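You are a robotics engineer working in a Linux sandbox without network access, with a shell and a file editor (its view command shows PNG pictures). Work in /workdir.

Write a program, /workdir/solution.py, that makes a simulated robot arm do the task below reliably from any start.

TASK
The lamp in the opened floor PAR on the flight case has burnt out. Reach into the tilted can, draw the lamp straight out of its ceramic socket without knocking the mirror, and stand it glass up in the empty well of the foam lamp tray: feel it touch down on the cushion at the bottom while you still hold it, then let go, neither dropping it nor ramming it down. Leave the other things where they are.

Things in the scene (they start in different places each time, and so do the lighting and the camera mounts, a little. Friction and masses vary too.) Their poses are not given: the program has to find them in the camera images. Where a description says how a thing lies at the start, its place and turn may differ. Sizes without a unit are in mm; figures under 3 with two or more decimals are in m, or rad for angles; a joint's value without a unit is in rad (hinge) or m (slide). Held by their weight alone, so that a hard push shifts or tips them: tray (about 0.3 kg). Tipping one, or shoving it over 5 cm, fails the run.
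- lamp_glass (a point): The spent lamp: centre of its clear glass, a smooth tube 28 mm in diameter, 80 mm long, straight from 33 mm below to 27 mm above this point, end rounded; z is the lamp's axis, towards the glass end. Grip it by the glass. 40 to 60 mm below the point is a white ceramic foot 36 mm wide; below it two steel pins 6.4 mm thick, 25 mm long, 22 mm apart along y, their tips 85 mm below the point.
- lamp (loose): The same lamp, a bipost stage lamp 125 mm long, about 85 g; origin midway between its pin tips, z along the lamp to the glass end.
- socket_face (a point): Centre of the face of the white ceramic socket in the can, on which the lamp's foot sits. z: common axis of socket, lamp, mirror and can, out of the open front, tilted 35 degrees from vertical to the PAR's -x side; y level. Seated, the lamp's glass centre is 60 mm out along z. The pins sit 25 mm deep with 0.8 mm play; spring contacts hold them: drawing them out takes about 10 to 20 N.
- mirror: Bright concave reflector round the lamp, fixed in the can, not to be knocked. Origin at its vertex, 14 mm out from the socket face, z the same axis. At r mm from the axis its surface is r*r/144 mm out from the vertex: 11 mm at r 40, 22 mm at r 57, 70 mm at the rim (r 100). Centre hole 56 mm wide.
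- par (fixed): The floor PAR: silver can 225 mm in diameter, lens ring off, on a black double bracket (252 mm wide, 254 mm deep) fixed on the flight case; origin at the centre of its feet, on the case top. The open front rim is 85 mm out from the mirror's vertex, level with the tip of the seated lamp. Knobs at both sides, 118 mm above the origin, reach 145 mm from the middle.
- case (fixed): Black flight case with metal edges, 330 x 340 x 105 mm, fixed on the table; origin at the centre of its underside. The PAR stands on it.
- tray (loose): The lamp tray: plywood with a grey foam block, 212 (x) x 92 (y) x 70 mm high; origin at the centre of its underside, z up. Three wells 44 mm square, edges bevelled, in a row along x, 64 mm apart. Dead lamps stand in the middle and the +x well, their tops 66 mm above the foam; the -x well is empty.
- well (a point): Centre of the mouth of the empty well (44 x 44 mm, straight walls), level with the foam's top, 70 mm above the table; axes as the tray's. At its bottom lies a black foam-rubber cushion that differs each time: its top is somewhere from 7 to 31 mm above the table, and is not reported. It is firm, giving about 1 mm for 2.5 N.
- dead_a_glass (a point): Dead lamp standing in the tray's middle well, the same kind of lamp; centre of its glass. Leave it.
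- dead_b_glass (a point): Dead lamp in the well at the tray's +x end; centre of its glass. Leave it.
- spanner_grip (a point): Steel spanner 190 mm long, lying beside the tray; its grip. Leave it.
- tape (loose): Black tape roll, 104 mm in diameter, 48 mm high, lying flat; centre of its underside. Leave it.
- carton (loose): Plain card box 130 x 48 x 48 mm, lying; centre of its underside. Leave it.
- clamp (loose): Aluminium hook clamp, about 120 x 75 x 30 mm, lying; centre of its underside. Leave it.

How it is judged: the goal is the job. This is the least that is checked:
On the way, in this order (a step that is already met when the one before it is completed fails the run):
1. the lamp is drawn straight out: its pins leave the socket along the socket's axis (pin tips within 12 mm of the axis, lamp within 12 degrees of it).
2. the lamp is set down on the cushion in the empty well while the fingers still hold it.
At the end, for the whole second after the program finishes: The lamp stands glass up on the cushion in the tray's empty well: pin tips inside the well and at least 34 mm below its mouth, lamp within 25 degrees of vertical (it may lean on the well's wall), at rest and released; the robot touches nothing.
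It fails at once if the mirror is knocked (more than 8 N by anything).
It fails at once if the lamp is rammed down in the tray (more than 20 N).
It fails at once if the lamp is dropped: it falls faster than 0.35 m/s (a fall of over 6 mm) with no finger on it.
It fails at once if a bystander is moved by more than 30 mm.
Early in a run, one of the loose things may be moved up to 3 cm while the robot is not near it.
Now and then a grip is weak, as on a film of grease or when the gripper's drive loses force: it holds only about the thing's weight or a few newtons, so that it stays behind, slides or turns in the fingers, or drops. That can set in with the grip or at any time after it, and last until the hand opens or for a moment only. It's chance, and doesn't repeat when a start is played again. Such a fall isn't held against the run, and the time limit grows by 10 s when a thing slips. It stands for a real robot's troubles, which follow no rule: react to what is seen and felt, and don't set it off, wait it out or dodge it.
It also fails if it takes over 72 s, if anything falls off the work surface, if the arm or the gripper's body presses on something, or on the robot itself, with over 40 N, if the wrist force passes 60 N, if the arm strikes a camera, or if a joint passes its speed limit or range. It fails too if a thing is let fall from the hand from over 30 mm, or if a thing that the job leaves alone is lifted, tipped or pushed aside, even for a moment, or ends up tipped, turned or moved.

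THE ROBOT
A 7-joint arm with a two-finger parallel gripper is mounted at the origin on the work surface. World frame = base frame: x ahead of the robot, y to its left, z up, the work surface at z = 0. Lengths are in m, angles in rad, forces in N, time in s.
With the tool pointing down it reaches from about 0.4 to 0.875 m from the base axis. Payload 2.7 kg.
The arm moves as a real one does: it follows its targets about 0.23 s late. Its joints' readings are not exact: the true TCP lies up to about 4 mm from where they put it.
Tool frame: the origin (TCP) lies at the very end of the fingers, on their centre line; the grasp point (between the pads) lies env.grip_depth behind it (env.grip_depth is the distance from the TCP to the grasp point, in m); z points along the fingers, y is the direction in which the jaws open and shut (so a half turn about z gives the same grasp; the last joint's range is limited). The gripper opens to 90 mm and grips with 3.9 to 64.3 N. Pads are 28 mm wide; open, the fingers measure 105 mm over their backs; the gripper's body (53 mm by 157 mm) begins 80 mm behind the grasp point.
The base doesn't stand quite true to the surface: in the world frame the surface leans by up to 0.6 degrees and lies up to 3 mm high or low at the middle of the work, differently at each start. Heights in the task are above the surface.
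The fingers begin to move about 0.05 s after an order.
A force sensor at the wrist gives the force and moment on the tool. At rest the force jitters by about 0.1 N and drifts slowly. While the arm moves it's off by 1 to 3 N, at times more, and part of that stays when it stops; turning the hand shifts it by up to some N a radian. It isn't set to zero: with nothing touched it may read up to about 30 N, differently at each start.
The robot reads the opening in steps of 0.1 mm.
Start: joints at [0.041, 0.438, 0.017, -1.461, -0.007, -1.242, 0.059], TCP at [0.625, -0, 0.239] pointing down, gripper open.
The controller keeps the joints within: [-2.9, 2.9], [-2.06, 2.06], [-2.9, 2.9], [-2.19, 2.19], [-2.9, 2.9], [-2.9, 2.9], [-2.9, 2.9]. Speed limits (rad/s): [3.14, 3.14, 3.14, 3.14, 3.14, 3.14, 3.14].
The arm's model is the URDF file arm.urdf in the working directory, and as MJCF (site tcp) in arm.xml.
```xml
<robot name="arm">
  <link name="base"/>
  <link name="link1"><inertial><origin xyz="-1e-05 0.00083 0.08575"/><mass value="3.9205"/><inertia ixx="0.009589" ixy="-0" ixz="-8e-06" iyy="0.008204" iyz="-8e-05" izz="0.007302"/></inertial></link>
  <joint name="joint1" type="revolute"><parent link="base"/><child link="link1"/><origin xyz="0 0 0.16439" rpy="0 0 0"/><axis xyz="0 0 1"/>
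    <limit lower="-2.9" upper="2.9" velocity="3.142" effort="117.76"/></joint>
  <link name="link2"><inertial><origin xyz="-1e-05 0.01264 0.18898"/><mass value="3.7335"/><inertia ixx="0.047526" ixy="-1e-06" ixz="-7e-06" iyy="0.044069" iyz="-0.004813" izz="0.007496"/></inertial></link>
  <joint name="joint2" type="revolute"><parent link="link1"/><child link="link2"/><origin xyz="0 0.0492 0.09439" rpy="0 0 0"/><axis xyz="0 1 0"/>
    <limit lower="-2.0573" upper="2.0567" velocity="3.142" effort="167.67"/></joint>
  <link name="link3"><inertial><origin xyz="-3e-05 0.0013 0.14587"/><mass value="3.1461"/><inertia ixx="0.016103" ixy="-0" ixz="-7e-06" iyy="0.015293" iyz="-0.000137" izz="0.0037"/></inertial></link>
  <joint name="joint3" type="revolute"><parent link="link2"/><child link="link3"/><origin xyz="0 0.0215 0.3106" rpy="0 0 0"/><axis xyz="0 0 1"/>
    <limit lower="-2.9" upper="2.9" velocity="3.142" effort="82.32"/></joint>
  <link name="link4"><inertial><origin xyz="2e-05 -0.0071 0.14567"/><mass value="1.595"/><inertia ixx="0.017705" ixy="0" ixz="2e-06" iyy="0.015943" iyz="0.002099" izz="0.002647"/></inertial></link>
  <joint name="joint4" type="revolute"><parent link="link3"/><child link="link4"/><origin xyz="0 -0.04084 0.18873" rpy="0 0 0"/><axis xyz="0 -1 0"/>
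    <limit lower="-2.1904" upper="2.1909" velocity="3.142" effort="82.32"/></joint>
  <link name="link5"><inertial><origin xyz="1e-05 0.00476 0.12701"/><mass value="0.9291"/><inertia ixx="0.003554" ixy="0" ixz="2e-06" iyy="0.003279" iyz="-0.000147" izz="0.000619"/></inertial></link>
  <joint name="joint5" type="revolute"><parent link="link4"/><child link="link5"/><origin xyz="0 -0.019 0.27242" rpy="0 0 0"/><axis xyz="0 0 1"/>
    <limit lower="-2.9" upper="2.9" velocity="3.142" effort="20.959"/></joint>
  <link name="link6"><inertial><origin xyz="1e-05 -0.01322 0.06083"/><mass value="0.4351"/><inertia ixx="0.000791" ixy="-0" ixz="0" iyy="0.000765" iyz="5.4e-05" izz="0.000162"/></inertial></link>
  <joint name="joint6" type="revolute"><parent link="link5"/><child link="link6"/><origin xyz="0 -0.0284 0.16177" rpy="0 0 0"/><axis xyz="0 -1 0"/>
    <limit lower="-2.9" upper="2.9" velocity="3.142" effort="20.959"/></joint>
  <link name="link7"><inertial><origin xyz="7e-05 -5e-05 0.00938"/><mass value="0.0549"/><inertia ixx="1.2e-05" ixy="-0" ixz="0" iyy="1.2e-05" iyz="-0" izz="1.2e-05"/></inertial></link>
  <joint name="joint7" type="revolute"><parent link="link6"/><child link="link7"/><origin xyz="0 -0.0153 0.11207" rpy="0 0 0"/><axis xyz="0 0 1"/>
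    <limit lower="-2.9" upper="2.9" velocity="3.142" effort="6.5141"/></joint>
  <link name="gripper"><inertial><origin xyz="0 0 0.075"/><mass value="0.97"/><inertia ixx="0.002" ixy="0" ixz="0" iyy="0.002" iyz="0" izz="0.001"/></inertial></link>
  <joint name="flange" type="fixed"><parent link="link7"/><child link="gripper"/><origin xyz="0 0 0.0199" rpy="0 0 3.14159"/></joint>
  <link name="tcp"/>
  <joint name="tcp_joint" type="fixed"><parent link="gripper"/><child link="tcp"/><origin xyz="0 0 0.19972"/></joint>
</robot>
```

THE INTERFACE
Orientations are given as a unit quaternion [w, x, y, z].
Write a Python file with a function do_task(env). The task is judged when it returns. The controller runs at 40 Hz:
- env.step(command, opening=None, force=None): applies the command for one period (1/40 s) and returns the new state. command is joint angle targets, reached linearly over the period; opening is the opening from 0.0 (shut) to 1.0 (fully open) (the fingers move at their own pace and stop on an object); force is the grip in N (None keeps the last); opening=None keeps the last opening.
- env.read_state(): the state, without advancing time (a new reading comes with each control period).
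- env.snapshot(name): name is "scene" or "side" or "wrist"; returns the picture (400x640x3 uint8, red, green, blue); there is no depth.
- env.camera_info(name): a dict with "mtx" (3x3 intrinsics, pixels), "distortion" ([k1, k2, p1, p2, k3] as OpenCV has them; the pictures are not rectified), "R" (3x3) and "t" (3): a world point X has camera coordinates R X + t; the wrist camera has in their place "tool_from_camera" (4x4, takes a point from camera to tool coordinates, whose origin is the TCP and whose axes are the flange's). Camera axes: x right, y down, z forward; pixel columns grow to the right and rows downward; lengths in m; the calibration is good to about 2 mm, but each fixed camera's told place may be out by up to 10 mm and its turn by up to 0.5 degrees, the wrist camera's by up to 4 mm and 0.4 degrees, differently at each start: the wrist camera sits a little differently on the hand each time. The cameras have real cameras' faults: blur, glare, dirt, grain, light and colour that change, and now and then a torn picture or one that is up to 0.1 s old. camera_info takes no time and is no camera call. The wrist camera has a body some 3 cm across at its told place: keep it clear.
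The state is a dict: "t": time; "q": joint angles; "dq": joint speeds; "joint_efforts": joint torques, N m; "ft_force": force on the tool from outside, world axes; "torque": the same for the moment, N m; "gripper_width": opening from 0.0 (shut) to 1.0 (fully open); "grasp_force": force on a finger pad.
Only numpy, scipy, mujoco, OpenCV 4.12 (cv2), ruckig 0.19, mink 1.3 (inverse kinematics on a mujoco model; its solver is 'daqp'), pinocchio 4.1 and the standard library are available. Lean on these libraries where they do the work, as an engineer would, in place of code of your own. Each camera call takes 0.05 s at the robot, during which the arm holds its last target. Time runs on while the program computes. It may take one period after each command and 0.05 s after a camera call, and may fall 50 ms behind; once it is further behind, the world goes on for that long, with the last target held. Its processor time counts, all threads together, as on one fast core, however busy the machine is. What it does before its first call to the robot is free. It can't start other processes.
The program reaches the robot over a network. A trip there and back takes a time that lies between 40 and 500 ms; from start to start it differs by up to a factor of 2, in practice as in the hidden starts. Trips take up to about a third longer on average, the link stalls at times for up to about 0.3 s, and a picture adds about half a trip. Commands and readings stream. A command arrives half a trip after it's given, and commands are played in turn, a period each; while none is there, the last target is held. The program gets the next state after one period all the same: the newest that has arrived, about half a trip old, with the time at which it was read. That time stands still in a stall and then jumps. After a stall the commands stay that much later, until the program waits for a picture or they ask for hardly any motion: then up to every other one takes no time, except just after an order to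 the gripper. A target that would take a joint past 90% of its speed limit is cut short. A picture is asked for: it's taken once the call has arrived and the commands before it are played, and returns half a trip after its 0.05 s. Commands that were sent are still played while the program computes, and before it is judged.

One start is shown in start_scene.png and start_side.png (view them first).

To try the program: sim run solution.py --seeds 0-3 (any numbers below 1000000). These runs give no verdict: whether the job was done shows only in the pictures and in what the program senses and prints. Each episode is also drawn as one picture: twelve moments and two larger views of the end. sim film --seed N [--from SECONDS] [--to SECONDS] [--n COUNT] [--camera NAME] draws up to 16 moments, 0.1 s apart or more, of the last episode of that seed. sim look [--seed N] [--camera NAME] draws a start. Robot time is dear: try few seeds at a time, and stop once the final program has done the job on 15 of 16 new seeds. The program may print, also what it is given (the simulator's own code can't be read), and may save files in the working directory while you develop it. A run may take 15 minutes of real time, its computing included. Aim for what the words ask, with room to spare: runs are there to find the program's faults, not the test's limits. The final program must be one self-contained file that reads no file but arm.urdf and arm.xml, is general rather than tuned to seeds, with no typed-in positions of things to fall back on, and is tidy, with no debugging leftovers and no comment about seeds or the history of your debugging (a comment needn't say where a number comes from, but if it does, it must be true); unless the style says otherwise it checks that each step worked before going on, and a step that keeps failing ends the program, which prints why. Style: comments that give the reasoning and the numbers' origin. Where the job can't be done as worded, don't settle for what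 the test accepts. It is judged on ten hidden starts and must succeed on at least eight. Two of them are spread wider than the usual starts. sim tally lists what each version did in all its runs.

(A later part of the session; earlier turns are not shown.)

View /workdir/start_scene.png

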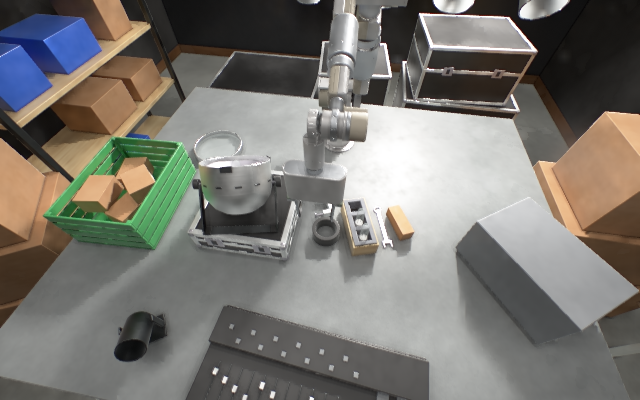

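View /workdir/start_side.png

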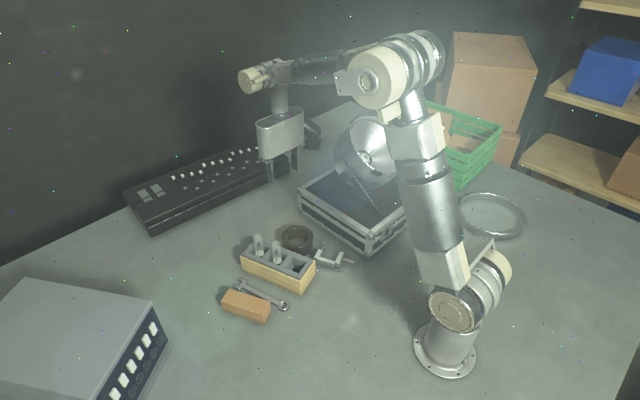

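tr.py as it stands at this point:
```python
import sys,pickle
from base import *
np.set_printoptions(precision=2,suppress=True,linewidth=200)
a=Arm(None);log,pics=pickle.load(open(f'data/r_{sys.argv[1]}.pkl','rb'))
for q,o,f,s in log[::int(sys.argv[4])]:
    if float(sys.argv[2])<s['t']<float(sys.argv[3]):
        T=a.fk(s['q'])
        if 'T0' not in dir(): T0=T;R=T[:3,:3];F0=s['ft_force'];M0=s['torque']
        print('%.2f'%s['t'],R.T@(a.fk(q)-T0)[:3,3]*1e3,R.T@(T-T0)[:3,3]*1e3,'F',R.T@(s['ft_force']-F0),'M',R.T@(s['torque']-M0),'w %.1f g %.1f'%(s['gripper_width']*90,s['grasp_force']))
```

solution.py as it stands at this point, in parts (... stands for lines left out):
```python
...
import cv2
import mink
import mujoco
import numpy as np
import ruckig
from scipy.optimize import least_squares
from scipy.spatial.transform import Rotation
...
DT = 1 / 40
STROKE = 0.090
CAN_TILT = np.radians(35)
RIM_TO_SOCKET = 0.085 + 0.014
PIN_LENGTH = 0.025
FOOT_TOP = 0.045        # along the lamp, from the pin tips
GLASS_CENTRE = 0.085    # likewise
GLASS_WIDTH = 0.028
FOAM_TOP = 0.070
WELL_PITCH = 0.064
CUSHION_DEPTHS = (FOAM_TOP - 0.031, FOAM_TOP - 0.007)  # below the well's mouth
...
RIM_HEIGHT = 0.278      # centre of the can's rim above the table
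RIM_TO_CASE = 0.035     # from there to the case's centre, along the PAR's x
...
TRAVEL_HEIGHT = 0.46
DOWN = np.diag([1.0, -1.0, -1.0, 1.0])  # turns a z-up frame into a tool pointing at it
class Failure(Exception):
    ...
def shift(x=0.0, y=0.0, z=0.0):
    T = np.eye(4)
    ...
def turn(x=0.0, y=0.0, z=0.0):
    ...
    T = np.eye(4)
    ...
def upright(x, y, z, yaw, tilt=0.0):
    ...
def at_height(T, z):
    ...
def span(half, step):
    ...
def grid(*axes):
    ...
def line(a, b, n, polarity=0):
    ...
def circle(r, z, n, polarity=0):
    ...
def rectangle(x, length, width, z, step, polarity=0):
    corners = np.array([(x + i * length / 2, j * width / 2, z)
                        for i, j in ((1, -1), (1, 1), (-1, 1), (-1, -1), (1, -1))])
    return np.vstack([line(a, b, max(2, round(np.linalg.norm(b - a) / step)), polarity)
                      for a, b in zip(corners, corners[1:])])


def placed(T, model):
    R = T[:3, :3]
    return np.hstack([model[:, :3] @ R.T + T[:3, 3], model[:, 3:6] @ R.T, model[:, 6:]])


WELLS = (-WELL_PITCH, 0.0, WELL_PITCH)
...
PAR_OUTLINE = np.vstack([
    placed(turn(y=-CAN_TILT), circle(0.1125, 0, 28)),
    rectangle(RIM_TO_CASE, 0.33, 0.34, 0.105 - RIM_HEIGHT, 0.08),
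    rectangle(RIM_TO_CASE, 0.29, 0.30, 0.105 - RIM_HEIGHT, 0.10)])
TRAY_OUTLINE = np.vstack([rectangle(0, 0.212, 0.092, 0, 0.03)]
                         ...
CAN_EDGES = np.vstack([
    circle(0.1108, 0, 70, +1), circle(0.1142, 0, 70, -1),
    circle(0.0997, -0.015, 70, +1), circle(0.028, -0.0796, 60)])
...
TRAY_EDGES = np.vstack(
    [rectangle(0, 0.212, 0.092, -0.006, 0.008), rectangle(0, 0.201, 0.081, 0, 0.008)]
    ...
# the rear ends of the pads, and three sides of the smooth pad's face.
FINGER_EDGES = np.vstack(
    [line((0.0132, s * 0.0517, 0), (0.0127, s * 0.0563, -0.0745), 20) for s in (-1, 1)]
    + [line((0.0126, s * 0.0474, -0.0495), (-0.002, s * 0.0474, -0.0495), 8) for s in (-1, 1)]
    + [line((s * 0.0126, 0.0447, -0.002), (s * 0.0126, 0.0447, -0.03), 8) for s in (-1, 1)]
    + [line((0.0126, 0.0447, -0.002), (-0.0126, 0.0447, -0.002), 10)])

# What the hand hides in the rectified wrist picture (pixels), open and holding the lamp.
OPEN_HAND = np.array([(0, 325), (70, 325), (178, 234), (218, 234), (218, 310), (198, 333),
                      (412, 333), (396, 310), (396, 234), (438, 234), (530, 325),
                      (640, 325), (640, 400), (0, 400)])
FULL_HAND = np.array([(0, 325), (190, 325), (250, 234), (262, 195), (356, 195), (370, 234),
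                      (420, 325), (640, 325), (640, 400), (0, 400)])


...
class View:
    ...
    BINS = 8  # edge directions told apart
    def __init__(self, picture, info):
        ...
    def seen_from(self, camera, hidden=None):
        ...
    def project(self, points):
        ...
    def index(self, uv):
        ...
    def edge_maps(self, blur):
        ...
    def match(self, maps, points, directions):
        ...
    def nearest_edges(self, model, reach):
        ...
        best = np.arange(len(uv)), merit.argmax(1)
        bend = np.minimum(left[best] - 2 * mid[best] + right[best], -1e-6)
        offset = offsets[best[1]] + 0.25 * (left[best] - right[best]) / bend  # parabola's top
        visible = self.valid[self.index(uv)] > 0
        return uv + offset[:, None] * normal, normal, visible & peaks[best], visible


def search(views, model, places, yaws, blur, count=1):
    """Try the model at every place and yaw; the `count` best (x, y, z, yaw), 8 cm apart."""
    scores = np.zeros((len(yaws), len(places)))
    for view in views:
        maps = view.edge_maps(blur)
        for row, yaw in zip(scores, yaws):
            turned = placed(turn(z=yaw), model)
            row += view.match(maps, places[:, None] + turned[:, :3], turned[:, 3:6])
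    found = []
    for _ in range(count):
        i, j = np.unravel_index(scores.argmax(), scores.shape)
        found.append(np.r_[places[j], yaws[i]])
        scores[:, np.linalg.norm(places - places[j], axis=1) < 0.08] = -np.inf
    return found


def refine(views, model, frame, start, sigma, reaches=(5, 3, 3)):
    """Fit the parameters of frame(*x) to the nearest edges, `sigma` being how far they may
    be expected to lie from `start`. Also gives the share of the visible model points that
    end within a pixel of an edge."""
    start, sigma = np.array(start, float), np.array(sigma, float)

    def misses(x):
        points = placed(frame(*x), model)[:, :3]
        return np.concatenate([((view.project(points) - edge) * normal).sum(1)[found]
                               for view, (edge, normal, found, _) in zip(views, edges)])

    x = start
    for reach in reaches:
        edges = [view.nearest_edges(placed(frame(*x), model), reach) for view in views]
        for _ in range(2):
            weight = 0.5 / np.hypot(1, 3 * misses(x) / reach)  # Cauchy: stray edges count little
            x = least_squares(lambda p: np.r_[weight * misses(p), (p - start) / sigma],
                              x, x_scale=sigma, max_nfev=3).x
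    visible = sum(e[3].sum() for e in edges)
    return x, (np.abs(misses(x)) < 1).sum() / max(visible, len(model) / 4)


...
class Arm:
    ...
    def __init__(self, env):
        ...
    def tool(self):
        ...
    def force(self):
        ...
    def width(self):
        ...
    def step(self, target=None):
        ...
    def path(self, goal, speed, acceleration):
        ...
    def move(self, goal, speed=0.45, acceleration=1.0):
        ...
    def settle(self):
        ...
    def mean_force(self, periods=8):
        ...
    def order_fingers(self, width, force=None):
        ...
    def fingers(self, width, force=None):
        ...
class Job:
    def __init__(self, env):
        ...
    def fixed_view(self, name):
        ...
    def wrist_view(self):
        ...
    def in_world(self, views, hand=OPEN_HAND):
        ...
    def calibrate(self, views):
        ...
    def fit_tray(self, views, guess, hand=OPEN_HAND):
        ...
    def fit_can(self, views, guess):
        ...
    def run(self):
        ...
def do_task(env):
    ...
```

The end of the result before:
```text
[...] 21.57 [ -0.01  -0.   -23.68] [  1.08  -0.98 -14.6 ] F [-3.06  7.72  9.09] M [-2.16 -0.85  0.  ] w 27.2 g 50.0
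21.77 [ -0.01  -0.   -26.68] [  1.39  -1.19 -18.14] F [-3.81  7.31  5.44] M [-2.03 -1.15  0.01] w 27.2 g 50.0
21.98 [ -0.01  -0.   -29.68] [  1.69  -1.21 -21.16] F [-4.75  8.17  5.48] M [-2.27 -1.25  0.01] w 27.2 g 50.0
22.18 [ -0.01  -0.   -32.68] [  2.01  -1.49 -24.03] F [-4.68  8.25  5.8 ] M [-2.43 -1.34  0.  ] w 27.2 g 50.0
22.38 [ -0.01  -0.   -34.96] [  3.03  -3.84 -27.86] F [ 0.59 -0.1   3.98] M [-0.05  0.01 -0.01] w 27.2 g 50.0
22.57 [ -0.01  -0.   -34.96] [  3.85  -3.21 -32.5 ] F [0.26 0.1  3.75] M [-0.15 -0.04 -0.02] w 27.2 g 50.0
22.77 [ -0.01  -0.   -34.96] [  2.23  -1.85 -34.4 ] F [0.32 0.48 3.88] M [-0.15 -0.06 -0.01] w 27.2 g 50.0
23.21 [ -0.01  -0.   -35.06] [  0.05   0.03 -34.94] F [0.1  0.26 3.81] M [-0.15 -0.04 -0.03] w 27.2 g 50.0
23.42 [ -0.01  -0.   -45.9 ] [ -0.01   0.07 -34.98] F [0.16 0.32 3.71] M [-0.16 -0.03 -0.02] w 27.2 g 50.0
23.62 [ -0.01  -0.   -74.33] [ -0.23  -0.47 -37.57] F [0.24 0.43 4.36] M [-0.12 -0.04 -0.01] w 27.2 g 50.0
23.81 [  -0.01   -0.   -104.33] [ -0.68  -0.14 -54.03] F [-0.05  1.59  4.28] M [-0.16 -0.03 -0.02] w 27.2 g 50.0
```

```bash
cd /workdir; python3 tr.py 111203 38.4 39.6 3;  python3 tr.py 78732 37.6 38.8 3; python3 -c "
import cv2,numpy as np,pickle,glob
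d=pickle.load(open('data/r_126233.pkl','rb'))[1]
cv2.imwrite('m.png',np.hstack([cv2.resize((255*(d[i][1][150:330,240:380,::-1]/255)**.5).astype(np.uint8),None,fx=4,fy=4,interpolation=cv2.INTER_CUBIC) for i in (9,12,13)]))
"; ls -tr pics | tail -4
```

View /workdir/m.png

```text
38.48 [-0.19 -0.57  1.86] [0. 0. 0.] F [0. 0. 0.] M [0. 0. 0.] w 27.2 g 49.9
38.55 [-0.19 -0.57  2.24] [-0.01 -0.01  0.38] F [-0.12 -0.14  0.01] M [ 0.   -0.   -0.01] w 27.2 g 49.9
38.62 [-0.19 -0.57  2.61] [-0.   -0.02  0.74] F [-0.16  0.08  0.35] M [ 0.02 -0.02  0.01] w 27.2 g 49.9
38.70 [-0.19 -0.57  2.99] [ 0.02 -0.05  1.09] F [ 0.06 -0.12  0.28] M [ 0. -0.  0.] w 27.2 g 49.9
38.77 [-0.19 -0.57  3.36] [-0.    0.    1.51] F [ 0.04 -0.14  0.1 ] M [-0.   -0.01 -0.01] w 27.2 g 49.9
38.85 [-0.19 -0.57  3.74] [ 0.01 -0.02  1.87] F [-0.05 -0.04  0.28] M [ 0.01 -0.01  0.01] w 27.2 g 49.9
38.92 [-0.19 -0.57  4.11] [ 0.02 -0.04  2.2 ] F [-0.1  -0.03 -0.49] M [-0.   -0.04 -0.02] w 27.2 g 49.9
39.00 [-0.19 -0.57  4.49] [ 0.05 -0.01  2.46] F [-0.37 -0.06 -1.06] M [-0.02 -0.07  0.  ] w 27.2 g 49.9
39.08 [-0.19 -0.57  4.86] [ 0.1  -0.02  2.74] F [-0.38 -0.19 -1.57] M [-0.03 -0.12  0.01] w 27.2 g 49.9
39.15 [-0.19 -0.57  5.24] [ 0.08 -0.03  3.03] F [-0.65 -0.31 -2.18] M [-0.04 -0.12 -0.02] w 27.2 g 49.9
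39.23 [-0.19 -0.57  5.2 ] [ 0.17 -0.05  3.28] F [-1.   -0.21 -2.91] M [-0.05 -0.18  0.01] w 27.2 g 49.9
39.30 [-0.19 -0.57  3.79] [ 0.2  -0.04  3.63] F [-0.92  0.04 -3.68] M [-0.06 -0.21 -0.01] w 27.2 g 49.9
39.38 [-0.19 -0.57  3.1 ] [ 0.2  -0.05  3.98] F [-1.06  0.03 -4.58] M [-0.07 -0.24  0.  ] w 27.2 g 49.9
39.45 [-0.19 -0.57  3.1 ] [ 0.21 -0.01  4.28] F [-1.27  0.27 -5.21] M [-0.09 -0.27  0.  ] w 27.2 g 49.9
39.52 [-0.19 -0.57  3.1 ] [ 0.19 -0.04  4.39] F [-1.14  0.18 -5.41] M [-0.09 -0.27  0.01] w 27.2 g 49.9
37.66 [-0.27 -0.51  1.8 ] [0. 0. 0.] F [0. 0. 0.] M [0. 0. 0.] w 27.2 g 50.0
37.73 [-0.27 -0.51  2.18] [-0.01 -0.02  0.38] F [ 0.07 -0.17  0.01] M [-0.02  0.    0.01] w 27.2 g 50.0
37.81 [-0.27 -0.51  2.55] [ 0.   -0.01  0.73] F [ 0.1  -0.07 -0.18] M [-0.02  0.01 -0.  ] w 27.2 g 50.0
37.88 [-0.27 -0.51  2.93] [-0.01  0.    1.13] F [ 0.21  0.07 -0.09] M [-0.    0.01  0.  ] w 27.2 g 50.0
37.96 [-0.27 -0.51  3.3 ] [-0.   -0.01  1.52] F [-0.09 -0.15 -0.14] M [-0.02  0.01 -0.  ] w 27.2 g 50.0
38.03 [-0.27 -0.51  3.68] [ 0.   -0.02  1.88] F [-0.06  0.06 -0.05] M [-0.02  0.    0.  ] w 27.2 g 50.0
38.10 [-0.27 -0.51  4.05] [0.01 0.01 2.2 ] F [-0.06 -0.1  -0.38] M [-0.02 -0.   -0.01] w 27.2 g 50.0
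38.17 [-0.27 -0.51  4.43] [ 0.04 -0.01  2.49] F [-0.29 -0.02 -1.27] M [-0.04 -0.05 -0.  ] w 27.2 g 50.0
38.26 [-0.27 -0.51  4.8 ] [ 0.05 -0.02  2.81] F [-0.05  0.04 -1.66] M [-0.07 -0.09  0.  ] w 27.2 g 50.0
38.33 [-0.27 -0.51  5.18] [ 0.12 -0.01  3.08] F [-0.3   0.17 -2.54] M [-0.08 -0.12 -0.01] w 27.2 g 50.0
38.41 [-0.27 -0.51  5.14] [ 0.12 -0.04  3.39] F [-0.29  0.19 -3.14] M [-0.1  -0.17  0.  ] w 27.2 g 50.0
38.48 [-0.27 -0.51  3.79] [ 0.14 -0.05  3.71] F [-0.45  0.34 -3.86] M [-0.13 -0.2   0.  ] w 27.2 g 50.0
38.56 [-0.27 -0.51  3.2 ] [ 0.15 -0.09  4.03] F [-0.58  0.11 -4.54] M [-0.14 -0.24 -0.01] w 27.2 g 50.0
38.62 [-0.27 -0.51  3.2 ] [ 0.17 -0.05  4.34] F [-0.65  0.4  -5.06] M [-0.14 -0.25 -0.  ] w 27.2 g 50.0
38.71 [-0.27 -0.51  3.2 ] [ 0.16 -0.02  4.4 ] F [-0.72  0.34 -5.24] M [-0.14 -0.27 -0.  ] w 27.2 g 50.0
38.78 [-0.27 -0.51  3.2 ] [ 0.15 -0.05  4.38] F [-0.65  0.35 -5.3 ] M [-0.13 -0.26 -0.01] w 27.2 g 50.0
film_13_0.png
film_13_1.png
film_13_2.png
film_13_3.png
```

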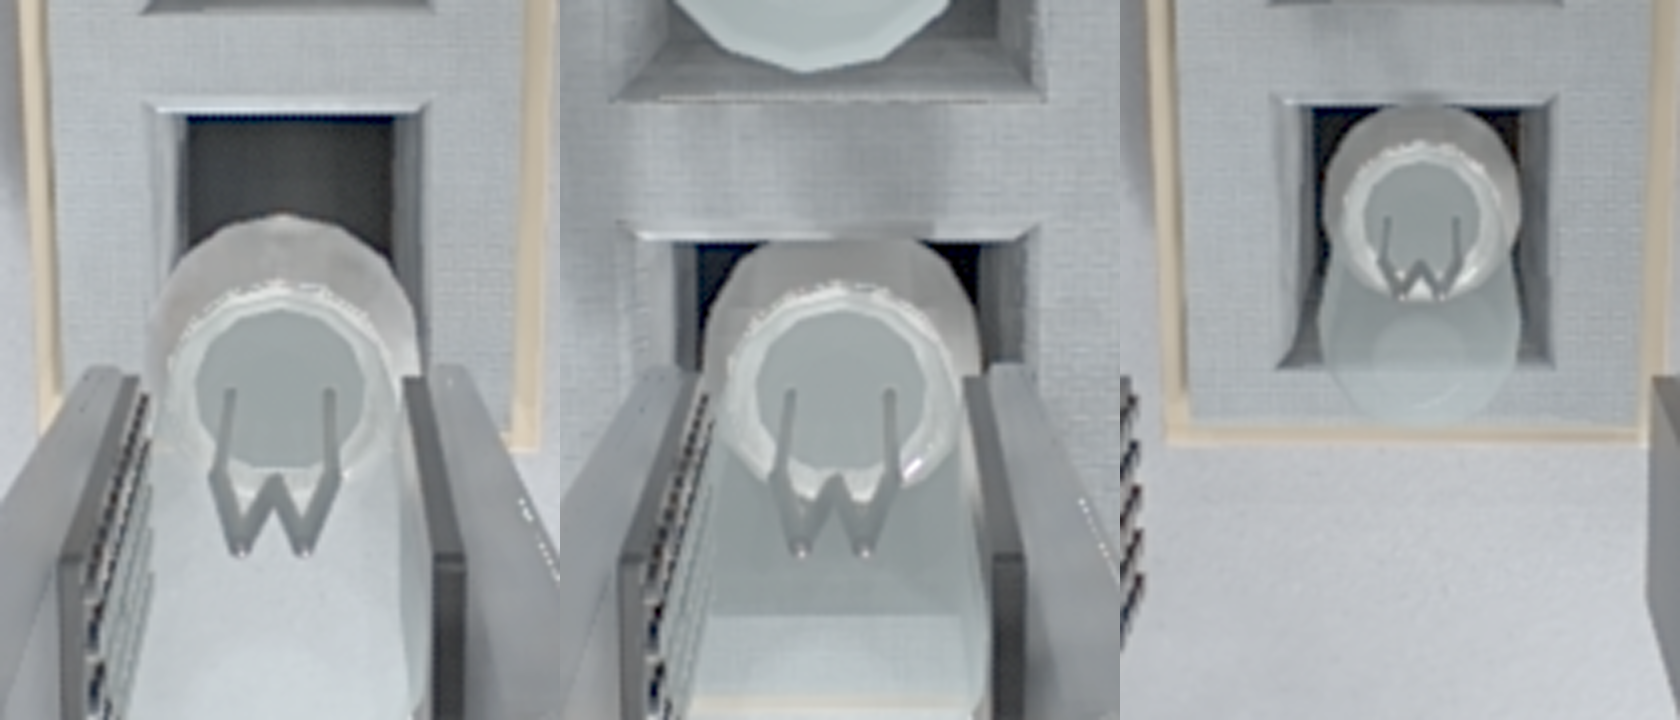

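```bash
cd /workdir; cat > t7.py <<'E'
from solution import *
import pickle,glob
np.set_printoptions(precision=1,suppress=True,linewidth=200)
cal={111203:[-1.9,1.8,-.7],78732:[-1.2,-2.1,-.2],131653:[-2.3,1.1,1.2],126233:[.6,.7,-1.7]}
pics=pickle.load(open('data/r_126233.pkl','rb'))[1];info=pics[9][2]
C=shift(*-np.array(cal[126233])/1e3)@info['tool_from_camera']
for p in [(232,390),(330,390),(221,474),(334,474),(242,550),(305,550),(276,484),(280,213),(280,290),(280,308),(280,468),(278,505)]:
    uv=(np.array(p)+.5)/4-.5+[240,150]
    d=C[:3,:3]@np.r_[cv2.undistortPoints(uv[None,None],info['mtx'],info['distortion']).ravel(),1]
    X=C[:3,3]-d*C[0,3]/d[0]; print(p,'y',(X[1]*1e3).round(1),'z',(73.5-X[2]*1e3).round(1),'x at z=25,43,45,47',np.array([(C[:3,3]+d*((73.5-z)/1e3-C[2,3])/d[2])[0]*1e3 for z in (25,43,45,47)]))
rows=[]
for n in cal:
    pics=pickle.load(open(f'data/r_{n}.pkl','rb'))[1]
    rows.append(np.vstack([cv2.resize(cv2.normalize(pics[i][1][190:310,260:370,::-1].copy(),None,0,255,cv2.NORM_MINMAX),None,fx=4,fy=4,interpolation=cv2.INTER_CUBIC) for i in (8,9)]))
cv2.imwrite('m.png',np.hstack(rows))
E
python3 t7.py
```

View /workdir/m.png

```text
(232, 390) y -6.3 z 40.9 x at z=25,43,45,47 [-5.2  0.7  1.4  2. ]
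(330, 390) y 6.2 z 40.9 x at z=25,43,45,47 [-5.2  0.7  1.3  2. ]
(221, 474) y -6.1 z 70.5 x at z=25,43,45,47 [-17.4 -10.5  -9.7  -9. ]
(334, 474) y 6.4 z 70.5 x at z=25,43,45,47 [-17.4 -10.5  -9.7  -9. ]
(242, 550) y -2.9 z 91.2 x at z=25,43,45,47 [-28.5 -20.8 -19.9 -19.1]
(305, 550) y 3.3 z 91.2 x at z=25,43,45,47 [-28.6 -20.8 -19.9 -19.1]
(276, 484) y 0.0 z 73.5 x at z=25,43,45,47 [-18.8 -11.8 -11.1 -10.3]
(280, 213) y -2.4 z -65.1 x at z=25,43,45,47 [19.6 23.5 24.  24.4]
(280, 290) y -1.2 z -8.8 x at z=25,43,45,47 [ 9.  13.7 14.3 14.8]
(280, 308) y -1.0 z 1.7 x at z=25,43,45,47 [ 6.4 11.4 12.  12.5]
(280, 468) y 0.4 z 68.7 x at z=25,43,45,47 [-16.5  -9.7  -8.9  -8.2]
(278, 505) y 0.4 z 79.5 x at z=25,43,45,47 [-21.9 -14.7 -13.9 -13.1]
```

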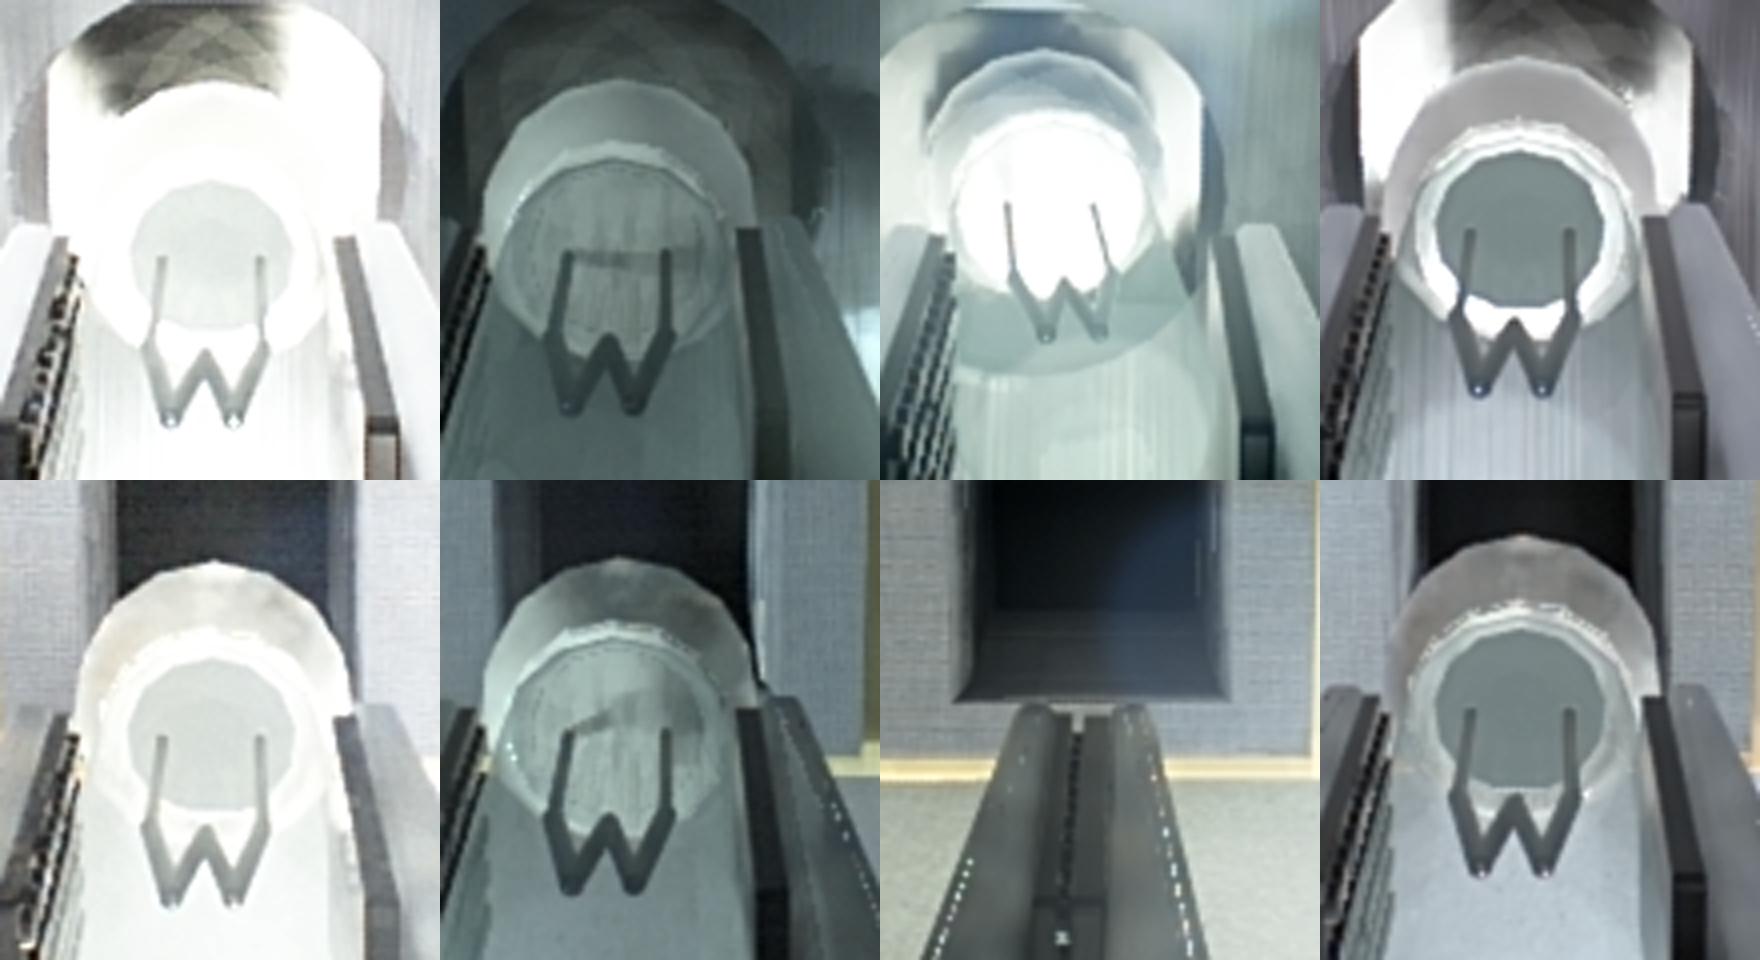

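```bash
cd /workdir; python3 - <<'E'
s=open('solution.py').read()
s=s.replace('''def placed(T, model):''','''def wire(a, b, radius, n):
    """Both sides of a dark wire between two (y, z) points of the plane x = 0, seen from +x."""
    a, b = np.r_[0, a], np.r_[0, b]
    side = radius * np.cross(b - a, [1, 0, 0]) / np.linalg.norm(b - a)
    return np.vstack([line(a + side, b + side, n, +1), line(b - side, a - side, n, +1)])


def placed(T, model):''')
s=s.replace('''
# What the hand hides''','''# The lamp, from the centre of its glass. The glass hardly shows; the dark W of the
# filament on its two leads (sizes read from wrist pictures) always does, and so does the
# lower edge of the foot on the camera's side.
LAMP_EDGES = np.vstack(
    [wire((s * 0.006, -0.040), (s * 0.006, -0.013), 0.0006, 7) for s in (-1, 1)]
    + [wire((s * 0.006, -0.010), (s * 0.003, 0.010), 0.0012, 6) for s in (-1, 1)]
    + [wire((0, -0.010), (s * 0.003, 0.010), 0.0012, 6) for s in (-1, 1)]
    + [circle(0.018, -0.060, 64)[np.arange(-14, 15)]])

# What the hand hides''')
a=s.index('def search(');b=s.index('def refine(')
s=s[:a]+'''def search(views, model, places, angles, blur, axis="z", count=1):
    """Try the model at every place, turned about `axis` by every angle. Gives the `count`
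    best (x, y, z, angle) that lie at least 8 cm apart."""
    scores = np.zeros((len(angles), len(places)))
    for view in views:
        maps = view.edge_maps(blur)
        for row, angle in zip(scores, angles):
            turned = placed(turn(**{axis: angle}), model)
            row += view.match(maps, places[:, None] + turned[:, :3], turned[:, 3:6])
    found = []
    for _ in range(count):
        i, j = np.unravel_index(scores.argmax(), scores.shape)
        found.append(np.r_[places[j], angles[i]])
        scores[:, np.linalg.norm(places - places[j], axis=1) < 0.08] = -np.inf
    return found


'''+s[b:]
open('solution.py','w').write(s)
E
cat > t8.py <<'E'
from solution import *
import pickle,glob,base,time
np.set_printoptions(precision=1,suppress=True,linewidth=200)
A=base.Arm(None)
cal={111203:[-1.9,1.8,-.7],78732:[-1.2,-2.1,-.2],131653:[-2.3,1.1,1.2],126233:[.6,.7,-1.7]}
cans={111203:[.5369,-.3476,.2811,-.15],78732:[.6052,-.2502,.2791,.02],131653:[.5775,.2151,.2829,-.11],126233:[.4886,-.2048,.2767,0]}
rows=[]
for n in cal:
    pics=pickle.load(open(f'data/r_{n}.pkl','rb'))[1];C=shift(*-np.array(cal[n])/1e3)@pics[9][2]['tool_from_camera'];r=[];print(n)
    V=[View(p[1],p[2]).seen_from(A.fk(p[3]['q'])@C,OPEN_HAND) for p in pics[4:6]]
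    for vs in (V[:1],V[1:],V):
        o=[refine(vs,CAN_EDGES,upright,np.r_[cans[n],CAN_TILT]+[0,0,0,d,0],[.01,.01,.01,.1,.007],(6,4,3,3)) for d in (-.1,-.04,0,.04,.1)]
        print('  can',[(round(np.degrees(x[3]).item(),1),round(q.item(),2)) for x,q in o],o[2][0][:3]*1e3)
    for i in (6,7,8,9,12):
        t=time.process_time()
        v=View(pics[i][1],pics[i][2]).seen_from(C)
        fr=lambda x,y,z,a,b:shift(x,y,z)@turn(b,a)
        M=placed(DOWN,LAMP_EDGES)
        x0=search([v],M[::2],grid(span(.008,.001),span(.002,.001),np.arange(-.03,.025,.002)),span(.7,.035),1.2,'y')[0]
        x,q=refine([v],M,fr,[*x0,0],[.003,.002,.01,.1,.02],(3,2,2))
        x2,q2=refine([v],M,fr,[0,0,-.0115,0,0],[.002,.002,.004,.03,.02],(6,4,3,2,2))
        print('  ',i,x0*1e3,x*1e3,q.round(2),x2*1e3,q2.round(2),round(time.process_time()-t,2))
        im=cv2.resize(v.image[...,::-1].astype(np.uint8),None,fx=3,fy=3)
        for p in v.project(placed(fr(*x),M)[:,:3]): cv2.circle(im,tuple((p*3+1.5).astype(int).tolist()),1,(0,0,255),-1)
        r.append(im[570:930,780:1110])
    rows.append(np.hstack(r))
cv2.imwrite('m.png',np.vstack(rows))
E
python3 t8.py
```

View /workdir/m.png

```text
111203
  can [(-9.4, 0.59), (-8.3, 0.62), (-8.1, 0.63), (-8.0, 0.63), (-8.0, 0.63)] [ 536.3 -348.4  280.1]
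  can [(-9.0, 0.58), (-8.6, 0.58), (-8.5, 0.6), (-8.4, 0.58), (0.3, 0.26)] [ 537.1 -348.2  281.1]
  can [(-8.4, 0.56), (-8.2, 0.57), (-8.2, 0.56), (-8.2, 0.54), (-4.0, 0.42)] [ 536.4 -348.3  280.6]
   6 [-1.  0. -8.  0.] [-0.2  0.4 -8.8 -6.4 10.8] 0.77 [  0.4   0.5 -10.3 -10.8  11.2] 0.79 0.41
   7 [  2.   0. -16. -35.] [  1.5  -0.  -13.8 -27.1  10.5] 0.77 [  0.1  -0.1 -11.  -12.8  11.2] 0.78 0.38
   8 [  0.   0. -12.   0.] [  0.5   0.  -11.8  -8.4  -2. ] 0.68 [  0.2  -0.  -11.3  -5.3  -2.3] 0.67 0.36
   9 [  3.   0. -18. -35.] [  2.6   0.1 -16.5 -31.2  -1.7] 0.85 [  0.3  -0.  -11.9  -7.9  -2.7] 0.9 0.36
   12 [  0.   0. -12.   0.] [  0.9   0.  -13.1 -11.3  -1. ] 0.88 [  0.3   0.  -12.   -4.9  -1.4] 0.87 0.37
78732
  can [(0.4, 0.68), (0.4, 0.67), (0.6, 0.68), (0.7, 0.68), (0.8, 0.69)] [ 605.2 -250.1  278.8]
  can [(-1.5, 0.36), (-0.2, 0.58), (-0.3, 0.59), (-0.3, 0.6), (-0.5, 0.62)] [ 605.1 -248.9  280.8]
  can [(1.0, 0.6), (1.1, 0.58), (1.1, 0.58), (0.9, 0.59), (1.1, 0.59)] [ 605.2 -250.2  279.2]
   6 [  4.   0. -20. -35.] [  3.1   0.4 -16.6 -33.5  10.8] 0.83 [  0.4   0.2 -10.9  -7.5   9.9] 0.84 0.34
   7 [  3.   0. -18. -35.] [  2.7   0.1 -16.3 -32.2   8. ] 0.84 [  0.2  -0.1 -11.4  -8.1   6.4] 0.86 0.34
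   8 [  3.   0. -18. -35.] [  2.4   0.1 -15.6 -37.5   5.9] 0.89 [  0.2  -0.1 -11.2 -14.1   3.6] 0.87 0.34
   9 [  3.   0. -18. -35.] [  2.5   0.1 -15.4 -37.6   6. ] 0.91 [  0.3  -0.1 -11.1 -14.8   3.2] 0.9 0.35
   12 [  3.   0. -18. -35.] [  2.6   0.1 -15.8 -39.5   5.5] 0.84 [  0.4  -0.1 -11.2 -14.6   3. ] 0.86 0.35
131653
  can [(-7.1, 0.74), (-7.0, 0.71), (-6.9, 0.72), (-6.9, 0.71), (-6.7, 0.72)] [577.7 215.1 282.8]
  can [(-8.2, 0.42), (-6.8, 0.61), (-6.8, 0.63), (-6.8, 0.63), (-1.7, 0.37)] [577.2 215.8 283.3]
  can [(-7.4, 0.59), (-6.4, 0.64), (-6.4, 0.64), (-6.3, 0.65), (-6.2, 0.65)] [577.5 215.1 282.9]
   6 [ -2.  -2. -10.   0.] [ -1.3  -1.7 -10.7  -5.7  -0.7] 0.83 [ -0.6  -1.6 -12.3 -10.6   0. ] 0.83 0.36
   7 [-3.  0. -8.  0.] [ -1.8   0.2 -10.8   1.    7.2] 0.85 [ -0.7   0.2 -12.8  -9.3   7. ] 0.82 0.35
   8 [   8.   -2.   -6. -210.] [   6.8   -2.4   -3.1 -210.6   17.3] 0.5 [  0.   -0.2 -12.    5.7   4.2] 0.16 0.36
   9 [   7.    2.   22. -315.] [   6.5    1.8   21.5 -309.7    1.4] 0.28 [  1.    0.7 -10.2  12.   -8.7] 0.22 0.35
   12 [   8.   -1.   16. -315.] [   7.8    0.1   17.2 -313.    -2.2] 0.3 [ -0.5   0.5 -12.1 -11.2 -21. ] 0.24 0.36
126233
  can [(-0.8, 0.72), (-0.6, 0.73), (-0.3, 0.72), (-0.1, 0.69), (0.3, 0.67)] [ 488.8 -204.8  275.7]
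  can [(-3.2, 0.3), (-0.1, 0.7), (0.0, 0.72), (0.0, 0.7), (2.8, 0.35)] [ 489.6 -204.8  277.9]
  can [(-1.5, 0.5), (-0.2, 0.55), (-0.1, 0.54), (-0.1, 0.53), (1.7, 0.47)] [ 488.5 -204.9  276.6]
   6 [  4.  -1. -18. -35.] [  3.2  -0.6 -15.1 -25.7   4. ] 0.77 [  1.1  -0.7 -10.4  -5.2   4.7] 0.84 0.35
   7 [  4.   0. -18. -35.] [  3.2   0.  -15.3 -25.3   4.5] 0.88 [  1.1  -0.1 -10.7  -2.9   3.4] 0.87 0.36
   8 [  2.   0. -14. -35.] [  2.7   0.  -14.5 -43.5   5.9] 0.91 [  0.8  -0.1 -10.4  -0.8   1.7] 0.85 0.36
   9 [  4.   0. -18. -35.] [  3.5   0.1 -15.9 -25.2   4.7] 0.88 [  1.   -0.1 -10.8  -0.8   1.4] 0.86 0.36
   12 [  -1.   -1.  -30. -455.] [  -0.1   -0.9  -31.9 -441.     1.7] 0.45 [  1.1  -0.  -10.9  -5.    3.5] 0.76 0.36
```

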